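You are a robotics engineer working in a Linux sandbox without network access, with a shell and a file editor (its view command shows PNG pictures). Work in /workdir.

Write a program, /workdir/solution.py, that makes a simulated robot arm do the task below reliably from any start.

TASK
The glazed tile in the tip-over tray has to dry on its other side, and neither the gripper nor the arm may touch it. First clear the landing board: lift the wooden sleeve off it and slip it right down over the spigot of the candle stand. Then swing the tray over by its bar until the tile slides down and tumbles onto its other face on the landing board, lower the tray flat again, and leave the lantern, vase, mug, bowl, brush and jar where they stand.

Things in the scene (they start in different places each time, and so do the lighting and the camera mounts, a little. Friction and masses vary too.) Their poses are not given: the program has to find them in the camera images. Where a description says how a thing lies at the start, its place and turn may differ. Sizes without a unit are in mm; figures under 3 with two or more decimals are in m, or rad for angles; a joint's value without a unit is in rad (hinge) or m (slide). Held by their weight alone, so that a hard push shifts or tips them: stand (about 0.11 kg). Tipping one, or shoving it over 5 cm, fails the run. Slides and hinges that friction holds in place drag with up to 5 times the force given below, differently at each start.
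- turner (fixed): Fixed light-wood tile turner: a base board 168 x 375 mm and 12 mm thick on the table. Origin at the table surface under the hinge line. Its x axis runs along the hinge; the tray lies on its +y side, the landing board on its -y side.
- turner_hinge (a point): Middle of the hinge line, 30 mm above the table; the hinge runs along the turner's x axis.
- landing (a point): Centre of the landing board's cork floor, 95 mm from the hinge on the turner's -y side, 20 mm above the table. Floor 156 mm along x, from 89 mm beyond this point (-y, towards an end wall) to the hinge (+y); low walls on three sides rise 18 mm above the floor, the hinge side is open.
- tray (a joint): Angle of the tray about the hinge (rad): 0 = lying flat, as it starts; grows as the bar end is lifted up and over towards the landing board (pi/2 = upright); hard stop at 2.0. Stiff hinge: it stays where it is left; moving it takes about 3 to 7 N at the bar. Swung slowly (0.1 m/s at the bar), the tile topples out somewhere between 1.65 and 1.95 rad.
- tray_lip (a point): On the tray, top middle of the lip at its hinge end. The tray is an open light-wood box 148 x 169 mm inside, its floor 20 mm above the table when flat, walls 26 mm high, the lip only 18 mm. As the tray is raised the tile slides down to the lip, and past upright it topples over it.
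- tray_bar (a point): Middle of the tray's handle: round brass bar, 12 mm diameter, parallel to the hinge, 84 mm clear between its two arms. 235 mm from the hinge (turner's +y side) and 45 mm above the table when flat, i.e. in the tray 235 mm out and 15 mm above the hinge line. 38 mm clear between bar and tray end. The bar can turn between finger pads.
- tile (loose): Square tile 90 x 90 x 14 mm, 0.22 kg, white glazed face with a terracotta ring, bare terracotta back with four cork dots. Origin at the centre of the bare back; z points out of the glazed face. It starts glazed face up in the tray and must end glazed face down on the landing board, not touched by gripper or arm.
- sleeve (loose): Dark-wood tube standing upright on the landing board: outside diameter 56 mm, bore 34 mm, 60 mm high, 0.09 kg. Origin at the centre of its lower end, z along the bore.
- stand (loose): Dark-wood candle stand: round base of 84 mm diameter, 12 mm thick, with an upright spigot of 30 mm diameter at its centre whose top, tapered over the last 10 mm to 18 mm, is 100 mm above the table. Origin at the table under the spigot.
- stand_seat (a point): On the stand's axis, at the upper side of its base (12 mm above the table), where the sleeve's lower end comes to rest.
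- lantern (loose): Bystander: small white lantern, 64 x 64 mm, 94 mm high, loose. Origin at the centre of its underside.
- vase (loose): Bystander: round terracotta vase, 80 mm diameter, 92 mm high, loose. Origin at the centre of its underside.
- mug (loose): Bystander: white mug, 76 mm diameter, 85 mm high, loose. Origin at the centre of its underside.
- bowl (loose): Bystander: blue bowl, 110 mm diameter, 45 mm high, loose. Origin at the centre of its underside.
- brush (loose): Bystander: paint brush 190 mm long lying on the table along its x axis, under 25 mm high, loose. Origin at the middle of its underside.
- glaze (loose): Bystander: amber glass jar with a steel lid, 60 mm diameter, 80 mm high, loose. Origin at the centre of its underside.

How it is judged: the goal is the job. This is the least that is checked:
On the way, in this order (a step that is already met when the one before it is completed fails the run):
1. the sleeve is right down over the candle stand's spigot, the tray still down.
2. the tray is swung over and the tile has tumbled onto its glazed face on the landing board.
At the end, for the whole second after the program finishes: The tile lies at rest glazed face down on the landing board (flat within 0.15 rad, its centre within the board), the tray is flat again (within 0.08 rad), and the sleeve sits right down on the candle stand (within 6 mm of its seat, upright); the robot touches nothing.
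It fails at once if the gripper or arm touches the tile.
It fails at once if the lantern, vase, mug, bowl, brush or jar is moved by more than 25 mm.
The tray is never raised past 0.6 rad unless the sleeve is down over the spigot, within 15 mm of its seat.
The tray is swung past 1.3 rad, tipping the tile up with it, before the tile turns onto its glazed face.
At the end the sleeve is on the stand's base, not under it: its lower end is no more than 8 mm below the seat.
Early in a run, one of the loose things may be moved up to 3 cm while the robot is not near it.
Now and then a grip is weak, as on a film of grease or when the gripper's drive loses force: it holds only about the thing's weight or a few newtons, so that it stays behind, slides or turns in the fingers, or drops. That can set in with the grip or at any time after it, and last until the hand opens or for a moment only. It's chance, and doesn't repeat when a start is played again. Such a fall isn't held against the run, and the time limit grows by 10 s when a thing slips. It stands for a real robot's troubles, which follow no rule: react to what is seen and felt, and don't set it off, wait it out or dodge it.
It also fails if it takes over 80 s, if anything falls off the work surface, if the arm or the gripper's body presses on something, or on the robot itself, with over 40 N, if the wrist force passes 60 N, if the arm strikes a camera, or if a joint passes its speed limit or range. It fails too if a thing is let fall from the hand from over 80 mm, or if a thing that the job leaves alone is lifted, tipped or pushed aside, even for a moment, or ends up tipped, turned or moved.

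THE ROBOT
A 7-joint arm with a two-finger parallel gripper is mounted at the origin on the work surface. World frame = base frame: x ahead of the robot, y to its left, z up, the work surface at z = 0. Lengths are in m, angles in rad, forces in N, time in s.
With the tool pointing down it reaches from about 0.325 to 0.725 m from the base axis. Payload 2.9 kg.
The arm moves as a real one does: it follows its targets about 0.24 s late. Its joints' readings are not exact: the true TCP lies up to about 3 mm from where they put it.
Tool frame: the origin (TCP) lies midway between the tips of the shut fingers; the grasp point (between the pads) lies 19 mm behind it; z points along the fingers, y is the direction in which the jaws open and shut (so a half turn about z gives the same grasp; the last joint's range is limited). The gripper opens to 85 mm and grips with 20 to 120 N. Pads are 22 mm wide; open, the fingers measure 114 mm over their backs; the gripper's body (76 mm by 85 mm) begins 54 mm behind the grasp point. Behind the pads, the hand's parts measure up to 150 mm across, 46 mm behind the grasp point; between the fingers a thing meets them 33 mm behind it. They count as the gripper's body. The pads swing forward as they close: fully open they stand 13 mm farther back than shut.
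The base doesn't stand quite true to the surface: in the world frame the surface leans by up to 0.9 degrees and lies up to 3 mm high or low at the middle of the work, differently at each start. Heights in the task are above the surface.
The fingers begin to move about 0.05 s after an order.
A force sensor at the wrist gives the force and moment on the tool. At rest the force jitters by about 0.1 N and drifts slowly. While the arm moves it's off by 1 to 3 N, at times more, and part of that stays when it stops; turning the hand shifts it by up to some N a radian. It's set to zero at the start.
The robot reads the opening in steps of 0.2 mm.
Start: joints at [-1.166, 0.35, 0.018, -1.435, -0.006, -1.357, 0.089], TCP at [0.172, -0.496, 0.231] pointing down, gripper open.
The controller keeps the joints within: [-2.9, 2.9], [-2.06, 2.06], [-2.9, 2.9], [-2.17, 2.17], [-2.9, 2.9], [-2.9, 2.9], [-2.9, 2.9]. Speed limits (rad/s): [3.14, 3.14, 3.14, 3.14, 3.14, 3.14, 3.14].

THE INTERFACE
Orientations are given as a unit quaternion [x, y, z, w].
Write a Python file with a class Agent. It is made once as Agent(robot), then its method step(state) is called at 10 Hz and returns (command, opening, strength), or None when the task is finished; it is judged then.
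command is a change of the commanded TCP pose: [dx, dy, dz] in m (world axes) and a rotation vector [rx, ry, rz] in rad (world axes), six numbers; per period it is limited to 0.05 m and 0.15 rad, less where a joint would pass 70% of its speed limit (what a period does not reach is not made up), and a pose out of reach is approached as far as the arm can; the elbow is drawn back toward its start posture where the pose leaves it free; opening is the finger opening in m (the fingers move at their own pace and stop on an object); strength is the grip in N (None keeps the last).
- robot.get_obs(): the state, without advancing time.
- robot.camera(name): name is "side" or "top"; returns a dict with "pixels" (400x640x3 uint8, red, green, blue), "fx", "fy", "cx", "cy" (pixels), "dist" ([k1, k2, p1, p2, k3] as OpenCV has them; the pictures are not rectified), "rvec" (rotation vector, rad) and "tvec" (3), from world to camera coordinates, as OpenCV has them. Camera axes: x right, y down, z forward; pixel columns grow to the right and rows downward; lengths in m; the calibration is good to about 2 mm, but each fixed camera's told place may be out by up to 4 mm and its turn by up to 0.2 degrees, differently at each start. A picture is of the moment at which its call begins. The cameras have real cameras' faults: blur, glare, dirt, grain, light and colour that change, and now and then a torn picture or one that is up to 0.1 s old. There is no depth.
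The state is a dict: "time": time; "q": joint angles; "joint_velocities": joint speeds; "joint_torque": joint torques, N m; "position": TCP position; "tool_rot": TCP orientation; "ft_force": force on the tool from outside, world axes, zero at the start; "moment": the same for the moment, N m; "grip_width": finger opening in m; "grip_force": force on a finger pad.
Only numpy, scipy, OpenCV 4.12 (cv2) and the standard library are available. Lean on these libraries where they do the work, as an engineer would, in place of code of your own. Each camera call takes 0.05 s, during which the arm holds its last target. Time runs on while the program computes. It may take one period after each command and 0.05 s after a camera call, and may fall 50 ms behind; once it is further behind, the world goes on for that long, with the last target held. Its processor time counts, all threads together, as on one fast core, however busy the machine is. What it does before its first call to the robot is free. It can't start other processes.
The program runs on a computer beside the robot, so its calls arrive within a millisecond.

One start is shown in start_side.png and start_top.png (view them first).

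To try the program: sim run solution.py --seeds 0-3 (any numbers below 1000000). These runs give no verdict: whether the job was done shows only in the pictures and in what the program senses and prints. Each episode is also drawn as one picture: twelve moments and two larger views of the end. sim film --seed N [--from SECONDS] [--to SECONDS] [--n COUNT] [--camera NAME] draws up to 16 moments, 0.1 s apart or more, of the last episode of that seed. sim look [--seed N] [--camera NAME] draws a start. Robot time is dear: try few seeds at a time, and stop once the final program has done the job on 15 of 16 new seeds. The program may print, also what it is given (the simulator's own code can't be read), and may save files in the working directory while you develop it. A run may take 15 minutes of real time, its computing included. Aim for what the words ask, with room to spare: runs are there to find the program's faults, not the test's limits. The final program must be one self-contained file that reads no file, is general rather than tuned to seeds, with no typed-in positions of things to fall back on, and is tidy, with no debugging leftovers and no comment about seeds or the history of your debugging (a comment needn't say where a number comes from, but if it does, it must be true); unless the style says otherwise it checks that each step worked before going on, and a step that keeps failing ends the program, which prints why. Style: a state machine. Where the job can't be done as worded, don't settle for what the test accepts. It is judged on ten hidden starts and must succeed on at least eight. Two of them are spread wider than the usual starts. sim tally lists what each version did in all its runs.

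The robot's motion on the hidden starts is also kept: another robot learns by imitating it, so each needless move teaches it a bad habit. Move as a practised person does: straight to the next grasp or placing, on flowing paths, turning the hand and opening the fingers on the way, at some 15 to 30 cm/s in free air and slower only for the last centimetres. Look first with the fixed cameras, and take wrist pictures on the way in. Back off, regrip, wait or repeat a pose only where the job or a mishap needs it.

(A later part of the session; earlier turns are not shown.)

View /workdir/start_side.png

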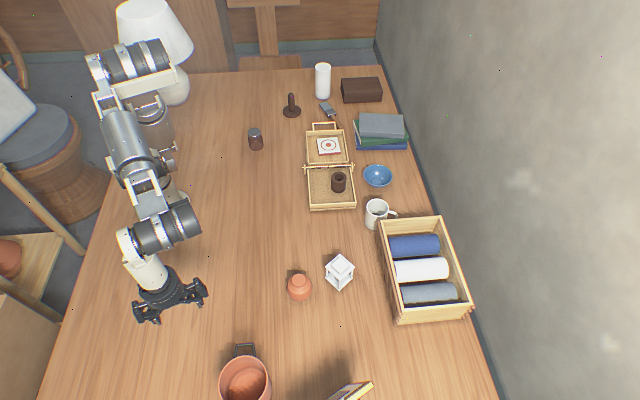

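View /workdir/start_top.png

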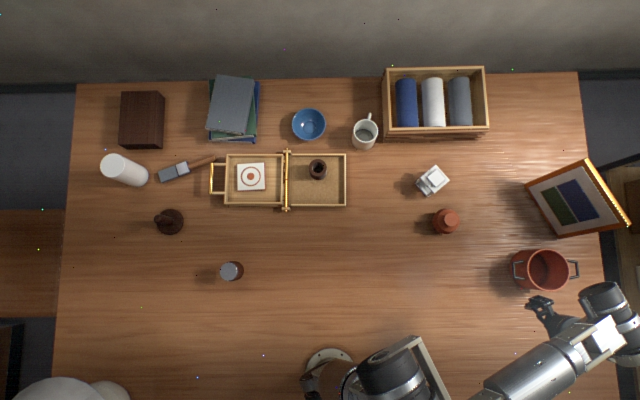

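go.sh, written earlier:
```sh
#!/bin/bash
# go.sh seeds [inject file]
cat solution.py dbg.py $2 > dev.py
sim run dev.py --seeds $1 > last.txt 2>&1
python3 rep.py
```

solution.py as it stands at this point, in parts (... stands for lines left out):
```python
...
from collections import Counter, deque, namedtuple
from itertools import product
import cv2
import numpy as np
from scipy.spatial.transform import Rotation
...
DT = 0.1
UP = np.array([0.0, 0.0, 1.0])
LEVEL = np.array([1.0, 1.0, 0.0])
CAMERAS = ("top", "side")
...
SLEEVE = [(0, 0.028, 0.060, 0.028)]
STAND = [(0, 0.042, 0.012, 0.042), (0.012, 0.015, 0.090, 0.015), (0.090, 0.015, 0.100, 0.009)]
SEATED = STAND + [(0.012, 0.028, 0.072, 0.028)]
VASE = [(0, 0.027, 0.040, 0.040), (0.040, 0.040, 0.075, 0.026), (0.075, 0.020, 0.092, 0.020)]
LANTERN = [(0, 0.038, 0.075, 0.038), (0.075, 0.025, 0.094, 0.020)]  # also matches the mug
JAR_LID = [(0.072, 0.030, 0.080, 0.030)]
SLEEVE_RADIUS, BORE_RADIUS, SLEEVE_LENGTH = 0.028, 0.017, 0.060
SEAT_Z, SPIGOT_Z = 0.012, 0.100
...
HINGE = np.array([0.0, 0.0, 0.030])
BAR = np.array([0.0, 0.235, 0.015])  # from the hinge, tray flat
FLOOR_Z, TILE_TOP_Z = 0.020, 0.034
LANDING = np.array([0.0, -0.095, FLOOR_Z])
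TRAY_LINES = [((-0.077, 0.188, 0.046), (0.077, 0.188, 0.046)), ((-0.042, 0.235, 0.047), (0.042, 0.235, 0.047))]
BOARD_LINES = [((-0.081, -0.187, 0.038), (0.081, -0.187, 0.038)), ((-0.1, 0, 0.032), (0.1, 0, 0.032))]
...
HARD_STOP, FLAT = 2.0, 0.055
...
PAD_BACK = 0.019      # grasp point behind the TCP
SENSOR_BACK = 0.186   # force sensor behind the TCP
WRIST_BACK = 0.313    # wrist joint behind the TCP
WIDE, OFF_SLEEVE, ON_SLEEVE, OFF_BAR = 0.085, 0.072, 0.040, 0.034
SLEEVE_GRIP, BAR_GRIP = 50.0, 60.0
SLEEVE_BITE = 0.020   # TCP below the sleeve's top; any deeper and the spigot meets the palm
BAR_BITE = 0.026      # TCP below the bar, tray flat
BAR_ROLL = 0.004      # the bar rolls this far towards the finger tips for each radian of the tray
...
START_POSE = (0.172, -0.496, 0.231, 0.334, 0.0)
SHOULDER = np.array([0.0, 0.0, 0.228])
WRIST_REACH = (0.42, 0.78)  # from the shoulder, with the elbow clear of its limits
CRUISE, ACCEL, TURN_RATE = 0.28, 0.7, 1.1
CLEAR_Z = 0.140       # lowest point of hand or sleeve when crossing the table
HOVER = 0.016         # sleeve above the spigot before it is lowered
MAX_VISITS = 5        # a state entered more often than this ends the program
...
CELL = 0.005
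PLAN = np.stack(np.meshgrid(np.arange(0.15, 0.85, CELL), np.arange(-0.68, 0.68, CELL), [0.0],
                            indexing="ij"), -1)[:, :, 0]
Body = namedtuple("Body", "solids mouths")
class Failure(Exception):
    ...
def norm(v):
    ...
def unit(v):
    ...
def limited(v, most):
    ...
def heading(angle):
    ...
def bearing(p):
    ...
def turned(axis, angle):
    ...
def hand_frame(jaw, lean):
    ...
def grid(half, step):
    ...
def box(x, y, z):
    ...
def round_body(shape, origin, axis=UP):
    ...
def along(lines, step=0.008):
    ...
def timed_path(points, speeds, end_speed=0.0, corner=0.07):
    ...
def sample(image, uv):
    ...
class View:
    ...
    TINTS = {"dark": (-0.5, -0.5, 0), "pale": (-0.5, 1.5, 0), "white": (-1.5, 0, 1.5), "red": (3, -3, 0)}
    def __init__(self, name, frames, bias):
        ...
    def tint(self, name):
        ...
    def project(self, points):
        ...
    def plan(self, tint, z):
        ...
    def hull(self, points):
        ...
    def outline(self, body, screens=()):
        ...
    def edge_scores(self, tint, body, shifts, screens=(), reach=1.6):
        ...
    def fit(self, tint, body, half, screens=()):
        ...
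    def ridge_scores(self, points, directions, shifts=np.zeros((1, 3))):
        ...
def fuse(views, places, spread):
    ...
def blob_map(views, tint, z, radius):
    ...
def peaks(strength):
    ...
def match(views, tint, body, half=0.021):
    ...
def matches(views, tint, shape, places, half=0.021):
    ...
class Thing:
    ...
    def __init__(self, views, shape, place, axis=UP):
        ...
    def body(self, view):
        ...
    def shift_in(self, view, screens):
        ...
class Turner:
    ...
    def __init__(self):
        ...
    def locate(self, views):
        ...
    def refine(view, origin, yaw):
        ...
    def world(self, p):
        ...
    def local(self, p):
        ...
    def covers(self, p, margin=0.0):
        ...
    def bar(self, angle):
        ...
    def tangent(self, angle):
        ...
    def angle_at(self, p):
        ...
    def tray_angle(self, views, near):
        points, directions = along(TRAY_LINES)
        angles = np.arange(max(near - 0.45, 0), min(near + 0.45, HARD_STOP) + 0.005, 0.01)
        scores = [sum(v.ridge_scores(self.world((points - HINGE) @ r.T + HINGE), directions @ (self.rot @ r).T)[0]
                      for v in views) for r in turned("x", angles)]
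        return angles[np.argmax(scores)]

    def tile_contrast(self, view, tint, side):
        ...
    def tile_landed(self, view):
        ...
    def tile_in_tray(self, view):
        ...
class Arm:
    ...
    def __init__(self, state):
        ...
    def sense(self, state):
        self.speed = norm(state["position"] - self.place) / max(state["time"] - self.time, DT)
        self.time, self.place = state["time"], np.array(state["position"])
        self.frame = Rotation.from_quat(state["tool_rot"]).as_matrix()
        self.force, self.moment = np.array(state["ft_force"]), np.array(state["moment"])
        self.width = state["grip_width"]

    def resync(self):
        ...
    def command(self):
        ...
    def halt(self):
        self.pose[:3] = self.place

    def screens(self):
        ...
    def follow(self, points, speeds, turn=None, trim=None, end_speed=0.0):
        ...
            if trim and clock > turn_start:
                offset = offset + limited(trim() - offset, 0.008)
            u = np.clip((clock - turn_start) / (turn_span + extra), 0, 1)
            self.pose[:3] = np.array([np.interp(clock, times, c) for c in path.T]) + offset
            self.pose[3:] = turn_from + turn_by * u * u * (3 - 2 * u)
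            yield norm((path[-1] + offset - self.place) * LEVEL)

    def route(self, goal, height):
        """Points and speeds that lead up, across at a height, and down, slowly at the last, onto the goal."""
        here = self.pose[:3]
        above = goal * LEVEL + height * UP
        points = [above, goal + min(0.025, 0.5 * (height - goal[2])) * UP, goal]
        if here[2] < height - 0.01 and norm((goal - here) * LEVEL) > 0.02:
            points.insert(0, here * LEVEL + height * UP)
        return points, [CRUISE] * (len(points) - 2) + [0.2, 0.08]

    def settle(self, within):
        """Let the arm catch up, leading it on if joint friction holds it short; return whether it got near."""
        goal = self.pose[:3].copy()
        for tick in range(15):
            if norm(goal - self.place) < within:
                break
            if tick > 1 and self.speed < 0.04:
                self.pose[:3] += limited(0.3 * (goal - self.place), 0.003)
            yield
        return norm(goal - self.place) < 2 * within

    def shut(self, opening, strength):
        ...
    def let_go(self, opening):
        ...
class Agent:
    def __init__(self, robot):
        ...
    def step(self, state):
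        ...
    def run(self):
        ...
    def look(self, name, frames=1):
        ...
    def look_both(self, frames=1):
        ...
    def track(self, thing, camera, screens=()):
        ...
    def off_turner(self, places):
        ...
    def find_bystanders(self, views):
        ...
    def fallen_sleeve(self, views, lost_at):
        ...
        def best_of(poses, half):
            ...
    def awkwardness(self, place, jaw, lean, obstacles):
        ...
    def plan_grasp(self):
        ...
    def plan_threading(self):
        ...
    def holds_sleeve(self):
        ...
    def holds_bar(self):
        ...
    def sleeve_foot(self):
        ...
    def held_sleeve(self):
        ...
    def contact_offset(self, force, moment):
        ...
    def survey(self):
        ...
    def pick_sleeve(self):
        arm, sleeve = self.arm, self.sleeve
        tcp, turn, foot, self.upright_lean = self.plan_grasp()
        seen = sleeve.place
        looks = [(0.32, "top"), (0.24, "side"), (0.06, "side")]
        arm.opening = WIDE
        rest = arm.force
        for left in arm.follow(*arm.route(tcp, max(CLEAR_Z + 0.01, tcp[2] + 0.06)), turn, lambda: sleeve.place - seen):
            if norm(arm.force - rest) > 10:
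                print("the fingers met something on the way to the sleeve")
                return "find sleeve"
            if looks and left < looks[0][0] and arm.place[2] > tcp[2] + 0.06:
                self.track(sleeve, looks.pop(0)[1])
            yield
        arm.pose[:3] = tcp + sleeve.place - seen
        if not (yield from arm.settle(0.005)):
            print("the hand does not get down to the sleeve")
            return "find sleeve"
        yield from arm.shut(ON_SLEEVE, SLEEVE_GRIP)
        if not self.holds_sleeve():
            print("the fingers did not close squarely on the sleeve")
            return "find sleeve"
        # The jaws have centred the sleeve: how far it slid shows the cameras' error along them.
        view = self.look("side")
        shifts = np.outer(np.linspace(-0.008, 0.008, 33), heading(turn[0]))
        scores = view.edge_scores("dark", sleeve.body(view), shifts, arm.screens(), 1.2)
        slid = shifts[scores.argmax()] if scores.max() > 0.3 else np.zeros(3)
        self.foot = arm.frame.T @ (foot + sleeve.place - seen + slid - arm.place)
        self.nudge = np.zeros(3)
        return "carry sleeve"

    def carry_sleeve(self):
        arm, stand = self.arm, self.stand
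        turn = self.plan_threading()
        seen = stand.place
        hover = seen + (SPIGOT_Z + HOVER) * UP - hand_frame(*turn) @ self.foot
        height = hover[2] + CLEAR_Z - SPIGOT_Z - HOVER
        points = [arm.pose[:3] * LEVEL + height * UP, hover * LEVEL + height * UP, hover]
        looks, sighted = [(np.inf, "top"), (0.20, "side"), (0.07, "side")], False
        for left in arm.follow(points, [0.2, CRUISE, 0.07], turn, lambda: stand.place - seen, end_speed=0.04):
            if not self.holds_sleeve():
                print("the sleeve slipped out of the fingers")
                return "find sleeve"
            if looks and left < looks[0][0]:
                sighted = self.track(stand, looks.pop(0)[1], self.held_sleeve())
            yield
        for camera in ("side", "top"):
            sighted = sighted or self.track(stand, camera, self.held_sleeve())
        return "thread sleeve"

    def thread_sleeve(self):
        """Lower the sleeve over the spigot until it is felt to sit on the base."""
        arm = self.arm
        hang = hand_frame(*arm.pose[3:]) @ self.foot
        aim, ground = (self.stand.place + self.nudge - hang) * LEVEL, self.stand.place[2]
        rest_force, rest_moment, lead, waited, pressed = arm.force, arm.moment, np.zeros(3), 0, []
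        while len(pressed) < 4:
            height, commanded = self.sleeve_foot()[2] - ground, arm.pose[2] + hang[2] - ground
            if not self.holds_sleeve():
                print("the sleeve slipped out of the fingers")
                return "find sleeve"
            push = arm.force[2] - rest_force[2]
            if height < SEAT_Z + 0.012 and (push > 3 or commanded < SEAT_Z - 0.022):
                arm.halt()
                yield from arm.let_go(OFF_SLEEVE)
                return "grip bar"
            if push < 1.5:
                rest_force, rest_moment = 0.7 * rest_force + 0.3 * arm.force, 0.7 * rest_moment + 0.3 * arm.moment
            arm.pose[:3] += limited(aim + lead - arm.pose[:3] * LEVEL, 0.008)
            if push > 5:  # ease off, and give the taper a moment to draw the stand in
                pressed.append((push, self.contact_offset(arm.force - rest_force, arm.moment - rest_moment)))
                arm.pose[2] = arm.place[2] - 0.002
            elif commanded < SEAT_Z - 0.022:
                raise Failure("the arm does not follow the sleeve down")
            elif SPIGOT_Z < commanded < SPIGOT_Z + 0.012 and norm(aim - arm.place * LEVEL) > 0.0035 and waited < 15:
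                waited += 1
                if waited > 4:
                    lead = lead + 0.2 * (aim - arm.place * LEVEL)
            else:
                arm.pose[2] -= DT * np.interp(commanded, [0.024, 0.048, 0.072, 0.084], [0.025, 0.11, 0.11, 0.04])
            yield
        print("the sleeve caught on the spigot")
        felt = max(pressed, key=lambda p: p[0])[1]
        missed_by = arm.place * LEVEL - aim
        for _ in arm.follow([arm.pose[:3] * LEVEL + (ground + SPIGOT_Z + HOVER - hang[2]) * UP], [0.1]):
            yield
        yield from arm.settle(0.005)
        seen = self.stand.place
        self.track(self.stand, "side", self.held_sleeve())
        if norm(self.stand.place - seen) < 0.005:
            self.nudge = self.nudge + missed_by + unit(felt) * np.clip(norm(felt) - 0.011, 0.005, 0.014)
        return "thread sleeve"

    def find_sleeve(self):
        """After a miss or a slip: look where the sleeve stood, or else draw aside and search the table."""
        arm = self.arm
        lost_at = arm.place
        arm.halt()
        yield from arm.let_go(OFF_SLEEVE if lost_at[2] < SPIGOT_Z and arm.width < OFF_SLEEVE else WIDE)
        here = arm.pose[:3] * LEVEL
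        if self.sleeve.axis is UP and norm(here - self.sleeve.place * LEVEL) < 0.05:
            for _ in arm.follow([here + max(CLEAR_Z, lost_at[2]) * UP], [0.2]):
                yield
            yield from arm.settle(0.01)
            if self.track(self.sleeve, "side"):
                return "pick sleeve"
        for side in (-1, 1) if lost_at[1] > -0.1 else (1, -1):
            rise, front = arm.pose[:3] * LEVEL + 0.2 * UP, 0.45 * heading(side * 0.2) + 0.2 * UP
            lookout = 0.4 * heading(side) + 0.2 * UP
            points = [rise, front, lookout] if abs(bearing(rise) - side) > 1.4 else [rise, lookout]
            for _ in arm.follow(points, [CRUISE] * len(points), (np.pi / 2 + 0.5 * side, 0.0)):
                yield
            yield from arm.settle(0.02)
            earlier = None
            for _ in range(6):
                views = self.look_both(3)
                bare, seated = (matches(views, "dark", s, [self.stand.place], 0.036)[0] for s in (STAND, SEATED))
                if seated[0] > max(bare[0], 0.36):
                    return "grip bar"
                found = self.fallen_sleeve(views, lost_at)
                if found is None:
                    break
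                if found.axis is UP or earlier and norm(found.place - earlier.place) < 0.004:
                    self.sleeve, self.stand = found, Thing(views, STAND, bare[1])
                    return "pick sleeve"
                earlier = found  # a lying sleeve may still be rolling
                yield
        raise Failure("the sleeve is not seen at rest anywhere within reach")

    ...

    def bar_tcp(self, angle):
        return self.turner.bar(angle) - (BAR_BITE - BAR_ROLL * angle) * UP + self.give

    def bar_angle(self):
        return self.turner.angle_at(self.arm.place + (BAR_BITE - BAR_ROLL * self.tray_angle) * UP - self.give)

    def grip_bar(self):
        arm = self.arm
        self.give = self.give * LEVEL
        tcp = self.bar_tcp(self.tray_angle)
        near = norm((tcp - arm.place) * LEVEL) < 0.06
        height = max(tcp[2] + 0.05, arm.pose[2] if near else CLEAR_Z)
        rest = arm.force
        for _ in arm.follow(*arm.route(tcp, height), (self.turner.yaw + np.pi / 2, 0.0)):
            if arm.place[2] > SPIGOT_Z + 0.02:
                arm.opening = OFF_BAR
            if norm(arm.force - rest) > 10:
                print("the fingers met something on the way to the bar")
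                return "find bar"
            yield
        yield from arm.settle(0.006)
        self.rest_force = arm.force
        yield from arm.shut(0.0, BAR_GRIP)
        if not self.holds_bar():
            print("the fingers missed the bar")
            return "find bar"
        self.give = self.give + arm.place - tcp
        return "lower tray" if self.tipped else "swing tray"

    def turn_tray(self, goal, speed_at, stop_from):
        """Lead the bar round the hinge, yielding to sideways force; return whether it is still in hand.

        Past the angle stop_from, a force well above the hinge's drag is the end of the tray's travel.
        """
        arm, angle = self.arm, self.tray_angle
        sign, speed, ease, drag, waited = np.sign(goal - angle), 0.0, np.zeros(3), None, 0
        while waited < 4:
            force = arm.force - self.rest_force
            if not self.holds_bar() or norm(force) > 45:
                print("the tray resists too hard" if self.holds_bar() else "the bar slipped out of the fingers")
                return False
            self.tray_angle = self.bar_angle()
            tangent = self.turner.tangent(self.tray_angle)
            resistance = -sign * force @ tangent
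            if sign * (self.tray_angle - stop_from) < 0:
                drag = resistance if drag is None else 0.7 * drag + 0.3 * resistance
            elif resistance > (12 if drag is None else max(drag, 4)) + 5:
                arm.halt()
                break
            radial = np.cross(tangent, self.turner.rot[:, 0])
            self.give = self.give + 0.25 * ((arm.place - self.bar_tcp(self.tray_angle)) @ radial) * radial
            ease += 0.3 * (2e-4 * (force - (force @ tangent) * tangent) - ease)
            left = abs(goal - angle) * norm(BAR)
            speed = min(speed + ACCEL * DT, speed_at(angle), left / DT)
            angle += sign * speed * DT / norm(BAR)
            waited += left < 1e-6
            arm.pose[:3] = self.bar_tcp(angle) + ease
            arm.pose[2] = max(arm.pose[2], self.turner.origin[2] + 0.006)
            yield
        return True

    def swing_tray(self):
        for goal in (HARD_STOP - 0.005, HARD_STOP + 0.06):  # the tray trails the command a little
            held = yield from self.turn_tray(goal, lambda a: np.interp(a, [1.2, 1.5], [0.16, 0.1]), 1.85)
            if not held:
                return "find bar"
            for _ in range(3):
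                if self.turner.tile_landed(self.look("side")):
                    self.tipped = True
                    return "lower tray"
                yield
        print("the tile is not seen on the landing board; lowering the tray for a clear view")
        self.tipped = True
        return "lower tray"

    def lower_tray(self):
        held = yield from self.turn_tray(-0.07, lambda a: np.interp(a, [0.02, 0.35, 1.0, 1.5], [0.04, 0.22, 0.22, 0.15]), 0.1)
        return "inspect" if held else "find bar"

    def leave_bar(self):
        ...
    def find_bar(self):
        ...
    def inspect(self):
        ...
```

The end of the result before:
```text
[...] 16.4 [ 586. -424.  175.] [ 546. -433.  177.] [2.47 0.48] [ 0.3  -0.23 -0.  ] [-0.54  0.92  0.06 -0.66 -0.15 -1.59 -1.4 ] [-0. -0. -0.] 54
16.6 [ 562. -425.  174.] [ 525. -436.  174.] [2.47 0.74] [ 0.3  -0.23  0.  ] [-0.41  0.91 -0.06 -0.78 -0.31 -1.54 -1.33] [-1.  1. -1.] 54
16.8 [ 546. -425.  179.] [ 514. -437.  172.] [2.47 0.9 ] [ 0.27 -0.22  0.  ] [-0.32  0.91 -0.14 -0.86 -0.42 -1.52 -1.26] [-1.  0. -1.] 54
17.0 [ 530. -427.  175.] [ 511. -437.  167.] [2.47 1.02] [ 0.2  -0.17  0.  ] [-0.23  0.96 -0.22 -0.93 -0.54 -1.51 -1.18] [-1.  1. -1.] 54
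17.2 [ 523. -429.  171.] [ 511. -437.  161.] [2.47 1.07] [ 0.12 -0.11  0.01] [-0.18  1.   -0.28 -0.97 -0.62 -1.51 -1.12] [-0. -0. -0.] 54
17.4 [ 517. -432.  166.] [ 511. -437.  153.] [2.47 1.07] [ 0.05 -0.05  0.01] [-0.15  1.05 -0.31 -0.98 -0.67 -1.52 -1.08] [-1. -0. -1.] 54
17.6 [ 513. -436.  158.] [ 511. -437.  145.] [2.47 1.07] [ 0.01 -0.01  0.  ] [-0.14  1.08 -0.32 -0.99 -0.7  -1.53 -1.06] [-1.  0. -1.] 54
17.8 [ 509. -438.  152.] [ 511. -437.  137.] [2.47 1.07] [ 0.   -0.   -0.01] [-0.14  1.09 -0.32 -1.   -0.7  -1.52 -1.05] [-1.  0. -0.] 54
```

```bash
cd /workdir; cat > t10.py <<'E'
import pickle; from solution import *
T=Turner(); A=[]
for s in (104,105,106,108,109,110,111):
    d=pickle.load(open('data/r%d.pkl'%s,'rb')); T.origin,T.yaw=d['tur']; T.rot=turned('z',T.yaw); L=d['log']
    for p,l in zip(L,L[1:]):
        if p['state']=='find bar' and l['state']!='find bar':
            P=[x for x in d['pics'] if x[0]==l['time']]; V=[View(n,[c],d['bias'][n]) for t,n,c in P]
            an=np.arange(max(p['ang']-.45,0),min(p['ang']+.45,2),.01); out=[]
            for lines in (TRAY_LINES,[TRAY_LINES[i] for i in(1,3,5)],[TRAY_LINES[1]]):
                pts,di=along(lines)
                S=np.array([[v.ridge_scores(T.world((pts-HINGE)@r.T+HINGE),di@(T.rot@r).T)[0] for v in V] for r in turned('x',an)])
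                t=S.sum(1); a=an[t.argmax()]
                out.append('%.2f(%.2f/%.2f) t%.2f s%.2f'%(a,t.max(),t[abs(an-a)>.06].max(),*an[S.argmax(0)]))
            print(s,'near %.2f'%p['ang'],' | '.join(out))
            row=[]
            for v,(t,n,c) in zip(V,P):
                u=v.project(T.bar(l['ang'])-.04*UP).astype(int)
                im=cv2.resize(cv2.getRectSubPix(c['pixels'],(110,110),tuple(map(float,u)))[...,::-1],None,fx=3,fy=3,interpolation=cv2.INTER_CUBIC)
                for q in v.project(T.world((along(TRAY_LINES)[0]-HINGE)@turned('x',l['ang']).T+HINGE)): cv2.circle(im,tuple(((q-u+55)*3).astype(int)),1,(255,0,0),-1)
                row.append(im)
            A.append(np.vstack(row))
A+=[A[0]*0]*(-len(A)%5); cv2.imwrite('m.png',np.vstack([np.hstack(A[i:i+5]) for i in range(0,len(A),5)]))
E
python3 t10.py
```

View /workdir/m.png

```text
104 near 1.76 1.56(0.38/0.30) t1.56 s1.65 | 1.45(0.31/0.18) t1.45 s1.46 | 1.46(0.32/0.28) t1.37 s1.46
104 near 1.56 1.72(0.33/0.29) t1.57 s1.72 | 2.00(0.34/0.21) t2.00 s1.65 | 2.00(0.60/0.44) t2.00 s1.65
105 near 0.80 0.64(1.04/0.76) t0.64 s0.66 | 0.65(1.03/0.54) t0.64 s0.66 | 0.92(1.07/0.99) t0.92 s0.69
106 near 0.28 0.25(1.19/0.86) t0.27 s0.25 | 0.26(1.18/0.64) t0.28 s0.25 | 0.26(1.07/0.52) t0.28 s0.25
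108 near 0.91 1.03(0.80/0.63) t1.03 s0.99 | 1.03(0.93/0.80) t1.03 s0.95 | 1.03(0.94/0.86) t1.03 s0.73
109 near 0.86 0.72(0.88/0.73) t0.72 s0.74 | 0.73(1.01/0.88) t0.73 s0.73 | 0.73(0.99/0.78) t0.93 s0.73
110 near 1.75 1.59(0.40/0.28) t1.60 s1.58 | 1.60(0.37/0.30) t1.60 s1.66 | 1.60(0.49/0.36) t1.61 s1.66
111 near 1.41 1.21(0.60/0.53) t1.59 s1.23 | 1.26(0.75/0.57) t1.52 s1.23 | 1.26(0.89/0.66) t1.26 s1.23
111 near 1.21 1.24(0.86/0.55) t1.24 s1.22 | 1.23(1.01/0.39) t1.24 s1.22 | 1.23(1.00/0.61) t1.24 s1.22
```

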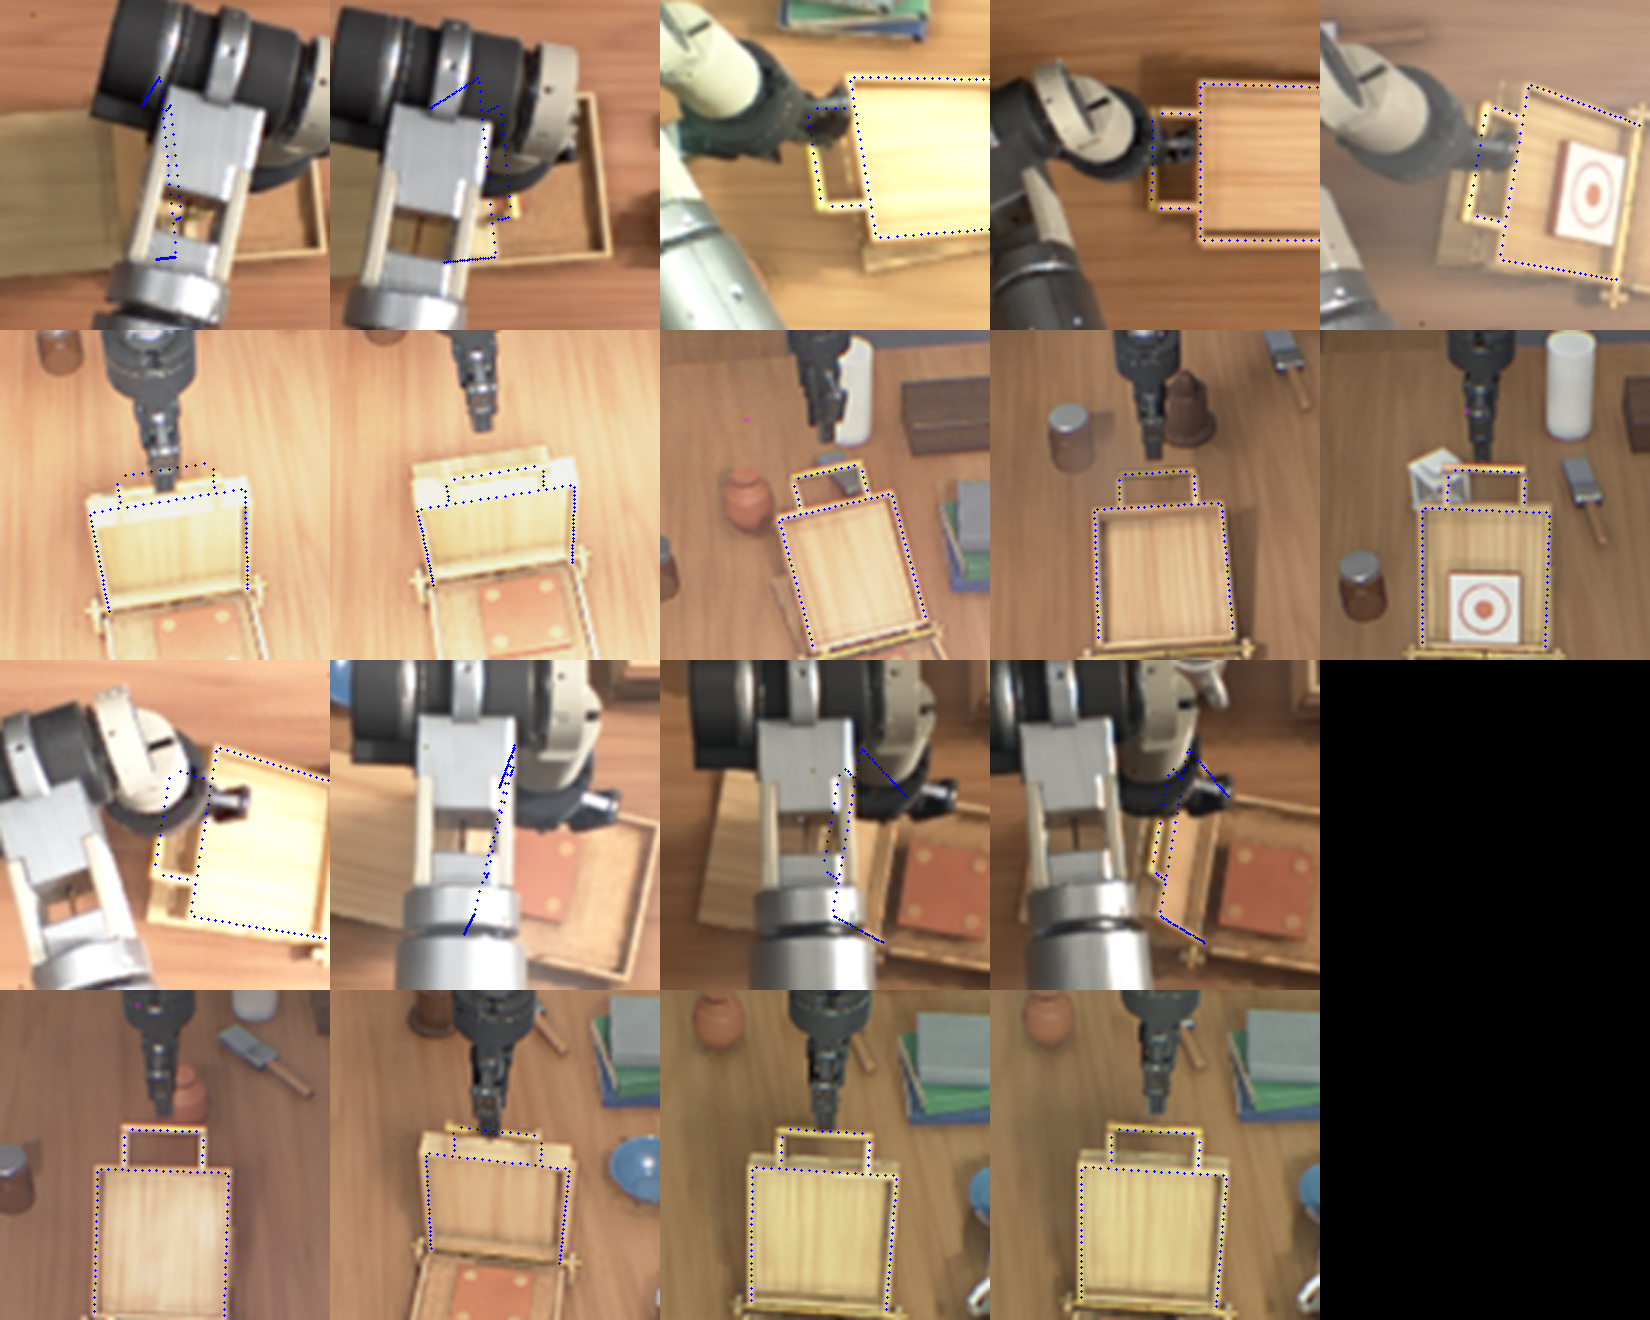

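```bash
cd /workdir; cat > p7.py <<'E'
exec(open('ed.py').read())
rep('''        points, directions = along(TRAY_LINES)
''','''        """The tray's angle as seen. The arm hides a steep tray from the top camera."""
        views = [v for v in views if v.name == "side" or near < 1.1]
        points, directions = along(TRAY_LINES)
''')
rep('''        self.speed = norm(state["position"] - self.place) / max(state["time"] - self.time, DT)
''','''        self.velocity = (state["position"] - self.place) / max(state["time"] - self.time, DT)
''')
rep("self.speed < 0.04","norm(self.velocity) < 0.04")
rep('''        self.pose[:3] = self.place

''','''        """Stop against something that has been met."""
        self.pose[:3] = self.place

    def coast(self):
        """Stop in free air, where the arm's lag will carry it."""
        self.pose[:3] = self.place + 0.2 * self.velocity

''')
rep('''    def route(self''','''    def move(self, points, speeds, turn=None):
        for _ in self.follow(points, speeds, turn):
            yield

    def route(self''')
import re
s,n=re.subn(r"for _ in arm\.follow\((.*)\):\n +yield\n",r"yield from arm.move(\1)\n",s); print(n)
s=s.replace('''yield from arm.move(*arm.route(tcp, height)''','XXX')
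assert 'XXX' not in s
rep('''        rest = arm.force
        for left in arm.follow(*arm.route(tcp, max(CLEAR_Z + 0.01, tcp[2] + 0.06)), turn, lambda: sleeve.place - seen):
            if norm(arm.force - rest) > 10:
''','''        points, speeds = arm.route(tcp, CLEAR_Z + 0.01)
        if turn[1]:  # lean only once above the sleeve: on the way the elbow would reach its limit
            above = tcp * LEVEL + CLEAR_Z * UP
            yield from arm.move([above + 0.04 * UP], [CRUISE], (turn[0], 0.0))
            yield from arm.move([above], [CRUISE], turn)
            yield from arm.settle(0.008)
            points, speeds, looks = [tcp + 0.06 * UP, tcp], [0.15, 0.06], looks[-1:]
        rest = arm.force
        for left in arm.follow(points, speeds, turn, lambda: sleeve.place - seen):
            if norm(arm.force - rest) > 10:
                arm.halt()
''')
rep('''                print("the sleeve slipped out of the fingers")
''','''                arm.coast()
                print("the sleeve slipped out of the fingers")
''',2)
rep("        lost_at = arm.place\n        arm.halt()\n","        lost_at = arm.place\n")
rep("max(CLEAR_Z, lost_at[2]) * UP","max(CLEAR_Z, arm.pose[2]) * UP")
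rep('''            if arm.place[2] > SPIGOT_Z + 0.02:
                arm.opening = OFF_BAR
            if norm(arm.force - rest) > 10:
''','''            if near or arm.place[2] > SPIGOT_Z + 0.02:
                arm.opening = self.bar_opening()
            if norm(arm.force - rest) > 10:
                arm.halt()
''')
rep('''    def grip_bar(self):''','''    def bar_opening(self):
        """There is little room between the bar and the tray's end until the tray is steep."""
        return np.interp(self.tray_angle, [0.7, 1.0], [OFF_BAR, OFF_SLEEVE])

    def grip_bar(self):''')
rep('''            if not self.holds_bar() or norm(force) > 45:
                print("the tray resists too hard" if self.holds_bar() else "the bar slipped out of the fingers")
                return False
''','''            if not self.holds_bar():
                arm.coast()
                print("the bar slipped out of the fingers")
                return False
            if norm(force) > 45:
                arm.halt()
                print("the tray resists too hard")
                return False
''')
rep('''        arm.halt()
        yield from arm.let_go(OFF_BAR)
''','''        yield from arm.let_go(self.bar_opening())
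''')
rep('''        return "inspect" if held else "find bar"
''','''        if not held:
            return "find bar"
        self.arm.halt()
        return "inspect"
''')
rep('''        yield from arm.settle(0.006)
''','''        yield from arm.settle(0.006)
''')
open('solution.py','w').write(s)
E
python3 p7.py; ./go.sh 105,107,111,113,114,115 inj1.py | cut -c1-1500 | sed -E 's/\| t[0-9.]+ track [a-z]+ [a-z]+ (None|\[[^]]*\]) //g'
```

```text
4
seed 105: stopped at 15.01 s: the arm or the gripper's body pressed on something with over 40 N (gripper body on mug_c1) (15.01 s, 0.65 s of it while the program computed)
  peaks : {'wrist_N': 46.34, 'joint_speed': 0.46}
seed 107: ran (35.67 s, 0.47 s of it while the program computed)
  peaks : {'wrist_N': 36.33, 'joint_speed': 0.47}
    0.0 s  survey | 0.0 s  pick sleeve | 4.0 s  carry sleeve | the sleeve slipped out of the fingers | 5.3 s  find sleeve | fallen (array([501.4, -98.9,  47.5]), array([-22.7,  97.4,   0. ]), [0.43, 0.34]) | fallen (array([501.1, -99.1,  47.3]), array([-22.7,  97.4,   0. ]), [0.43, 0.34]) | 8.2 s  pick sleeve | 13.5 s  carry sleeve | 16.5 s  thread sleeve | 19.2 s  grip bar | 23.6 s  swing tray | the bar slipped out of the fingers | 24.8 s  find bar | tray seen 0.58 near 0.50 | 25.4 s  grip bar | 26.8 s  swing tray | tile red side 0.68 | 29.9 s  lower tray | 33.3 s  inspect | tray seen 0.00 near -0.01 | tile red top 0.28 | 34.2 s  done
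    thread: end z 38.5 foot [26.3 -0.6 21.6] jaw 0.23 stand [54.  38.6] Fmax high [1.1 1.2 1. ] Fmax [1.3 2.9 5.6]
    swing tray give [-2.3  6.5  0.9] [-2.3  7.6  0.5] ang 1.96 Fmax 20    lower tray give [-2.3  7.6  0.4] [-2.1  6.2  0.2] ang 0.00 Fmax 21
seed 111: ran (28.67 s, 0.33 s of it while the program computed)
  peaks : {'wrist_N': 31.77, 'joint_speed': 0.95}
    0.0 s  survey | 0.0 s  pick sleeve | 4.2 s  carry sleeve | the sleeve slipped out of the fingers | 4.8 s  find sleeve | 5.4 s  pick sleeve | 7.0 s  carry sleeve | 9.1 s  thread sleeve | 11.6 s  grip bar | 15.6 s  swing tray | tile red side 0.50 | 19.6 s  lower tray | the bar slipped out of the fingers | 21.1 s  find bar | tray seen 1.17 near 1.34 | 22.3 s  grip bar | 24.1 s  lower tray | 26.3 s  inspect | tray seen 0.00 near -0.02 | tile red top 0.54 | 27.2 s  done
    thread: end z 53.0 foot [-0.9  0.2 41.3] jaw 0.20 stand [ 51.5 -43.2] Fmax high [1.3 0.8 0.7] Fmax [ 1.3  2.2 14.9]
    swing tray give [0.4 6.5 1.4] [0.8 8.2 1.9] ang 1.94 Fmax 21    lower tray give [0.8 8.2 1.9] [0.4 5.7 1.3] ang -0.01 Fmax 20
seed 113: ran (37.5 s, 0.65 s of it while the program computed)
  peaks : {'wrist_N': 47.73, 'joint_speed': 0.63}
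    0.0 s  survey | 0.0 s  pick sleeve | 3.8 s  carry sleeve | the sleeve slipped out of the fingers | 5.0 s  find sleeve | fallen (array([532.5, -74.9,  49.3]), array([ -2.9, 100. ,   0. ]), [0.39, 0.37]) | fallen (array([532.5, -74.9,  49.3]), array([ -2.9, 100. ,   0. ]), [0.39, 0.37]) | 8.6 s  pick sleeve | 14.4 s  carry sleeve | 17.4 s  thread sleeve | 20.2 s  grip bar | the fingers met something on the way to the bar | 23.4 s  find bar | tray seen 0.33 near 0.00 | 23.9 s  grip bar | 25.6 s  swing tray | the bar slipped out of the fingers | 26.8 s  find bar | tray seen 0.96 near 0.82 | 27.4 s  grip bar | 29.1 s  swing tray | tile red side 0.56 | 31.8 s  lower tray | 35.1 s  inspect | tray seen 0.00 near -0.00 | tile red top 0.52 | 36.0 s  done
    thread: end z 52.2 foot [-26.7   0.3  22.5] jaw 3.17 stand [43.6 43.7] Fmax high [0.8 1.6 1.2] Fmax [ 6.8  2.  12. ]
    swing tray give [-0.4  3.1 -0.2] [-0.2  1.9 -0.6] ang 1.96 Fmax 15    lower tray give [-0.2  1.9 -0.7] [-0.2  1.8  1.1] ang 0.00 Fmax 25
seed 114: ran (35.88 s, 0.28 s of it while the program computed)
  peaks : {'wrist_N': 23.56, 'joint_speed': 0.26}
    0.0 s  survey | 0.0 s  pick sleeve | 3.8 s  carry sleeve | the sleeve slipped out of the fingers | 5.1 s  find sleeve | fallen (array([ 500.7, -279.8,    0.5]), array([  0.,   0., 100.]), [0.3, 0.3]) | 8.5 s  pick sleeve | 14.1 s  carry sleeve | 16.1 s  thread sleeve | 18.5 s  grip bar | 23.6 s  swing tray | the bar slipped out of the fingers | 24.7 s  find bar | tray seen 0.41 near 0.43 | 25.2 s  grip bar | 26.7 s  swing tray | tile red side 0.58 | 30.1 s  lower tray | 33.5 s  inspect | tray seen 0.00 near -0.00 | tile red top 0.67 | 34.4 s  done
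    thread: end z 52.3 foot [-0.3  0.2 40.1] jaw -0.60 stand [ 48.2 -51. ] Fmax high [0.9 1.6 1.6] Fmax [0.9 2.1 9.2]
    swing tray give [-1.1  6.3  1. ] [-0.4  8.8  0.7] ang 1.96 Fmax 20    lower tray give [-0.4  8.8  0.6] [-0.4  6.2  0.9] ang 0.01 Fmax 16
seed 115: stopped at 25.67 s: the force at the wrist passed 60 N (25.67 s, 0.33 s of it while the program computed)
  peaks : {'wrist_N': 60.16, 'joint_speed': 0.72}
seed 105 drawn, picture: /workdir/pics/film_65_105.png
seed 107 drawn, picture: /workdir/pics/film_65_107.png
seed 111 drawn, picture: /workdir/pics/film_65_111.png
seed 113 drawn, picture: /workdir/pics/film_65_113.png
seed 114 drawn, picture: /workdir/pics/film_65_114.png
seed 115 drawn, picture: /workdir/pics/film_65_115.png
```

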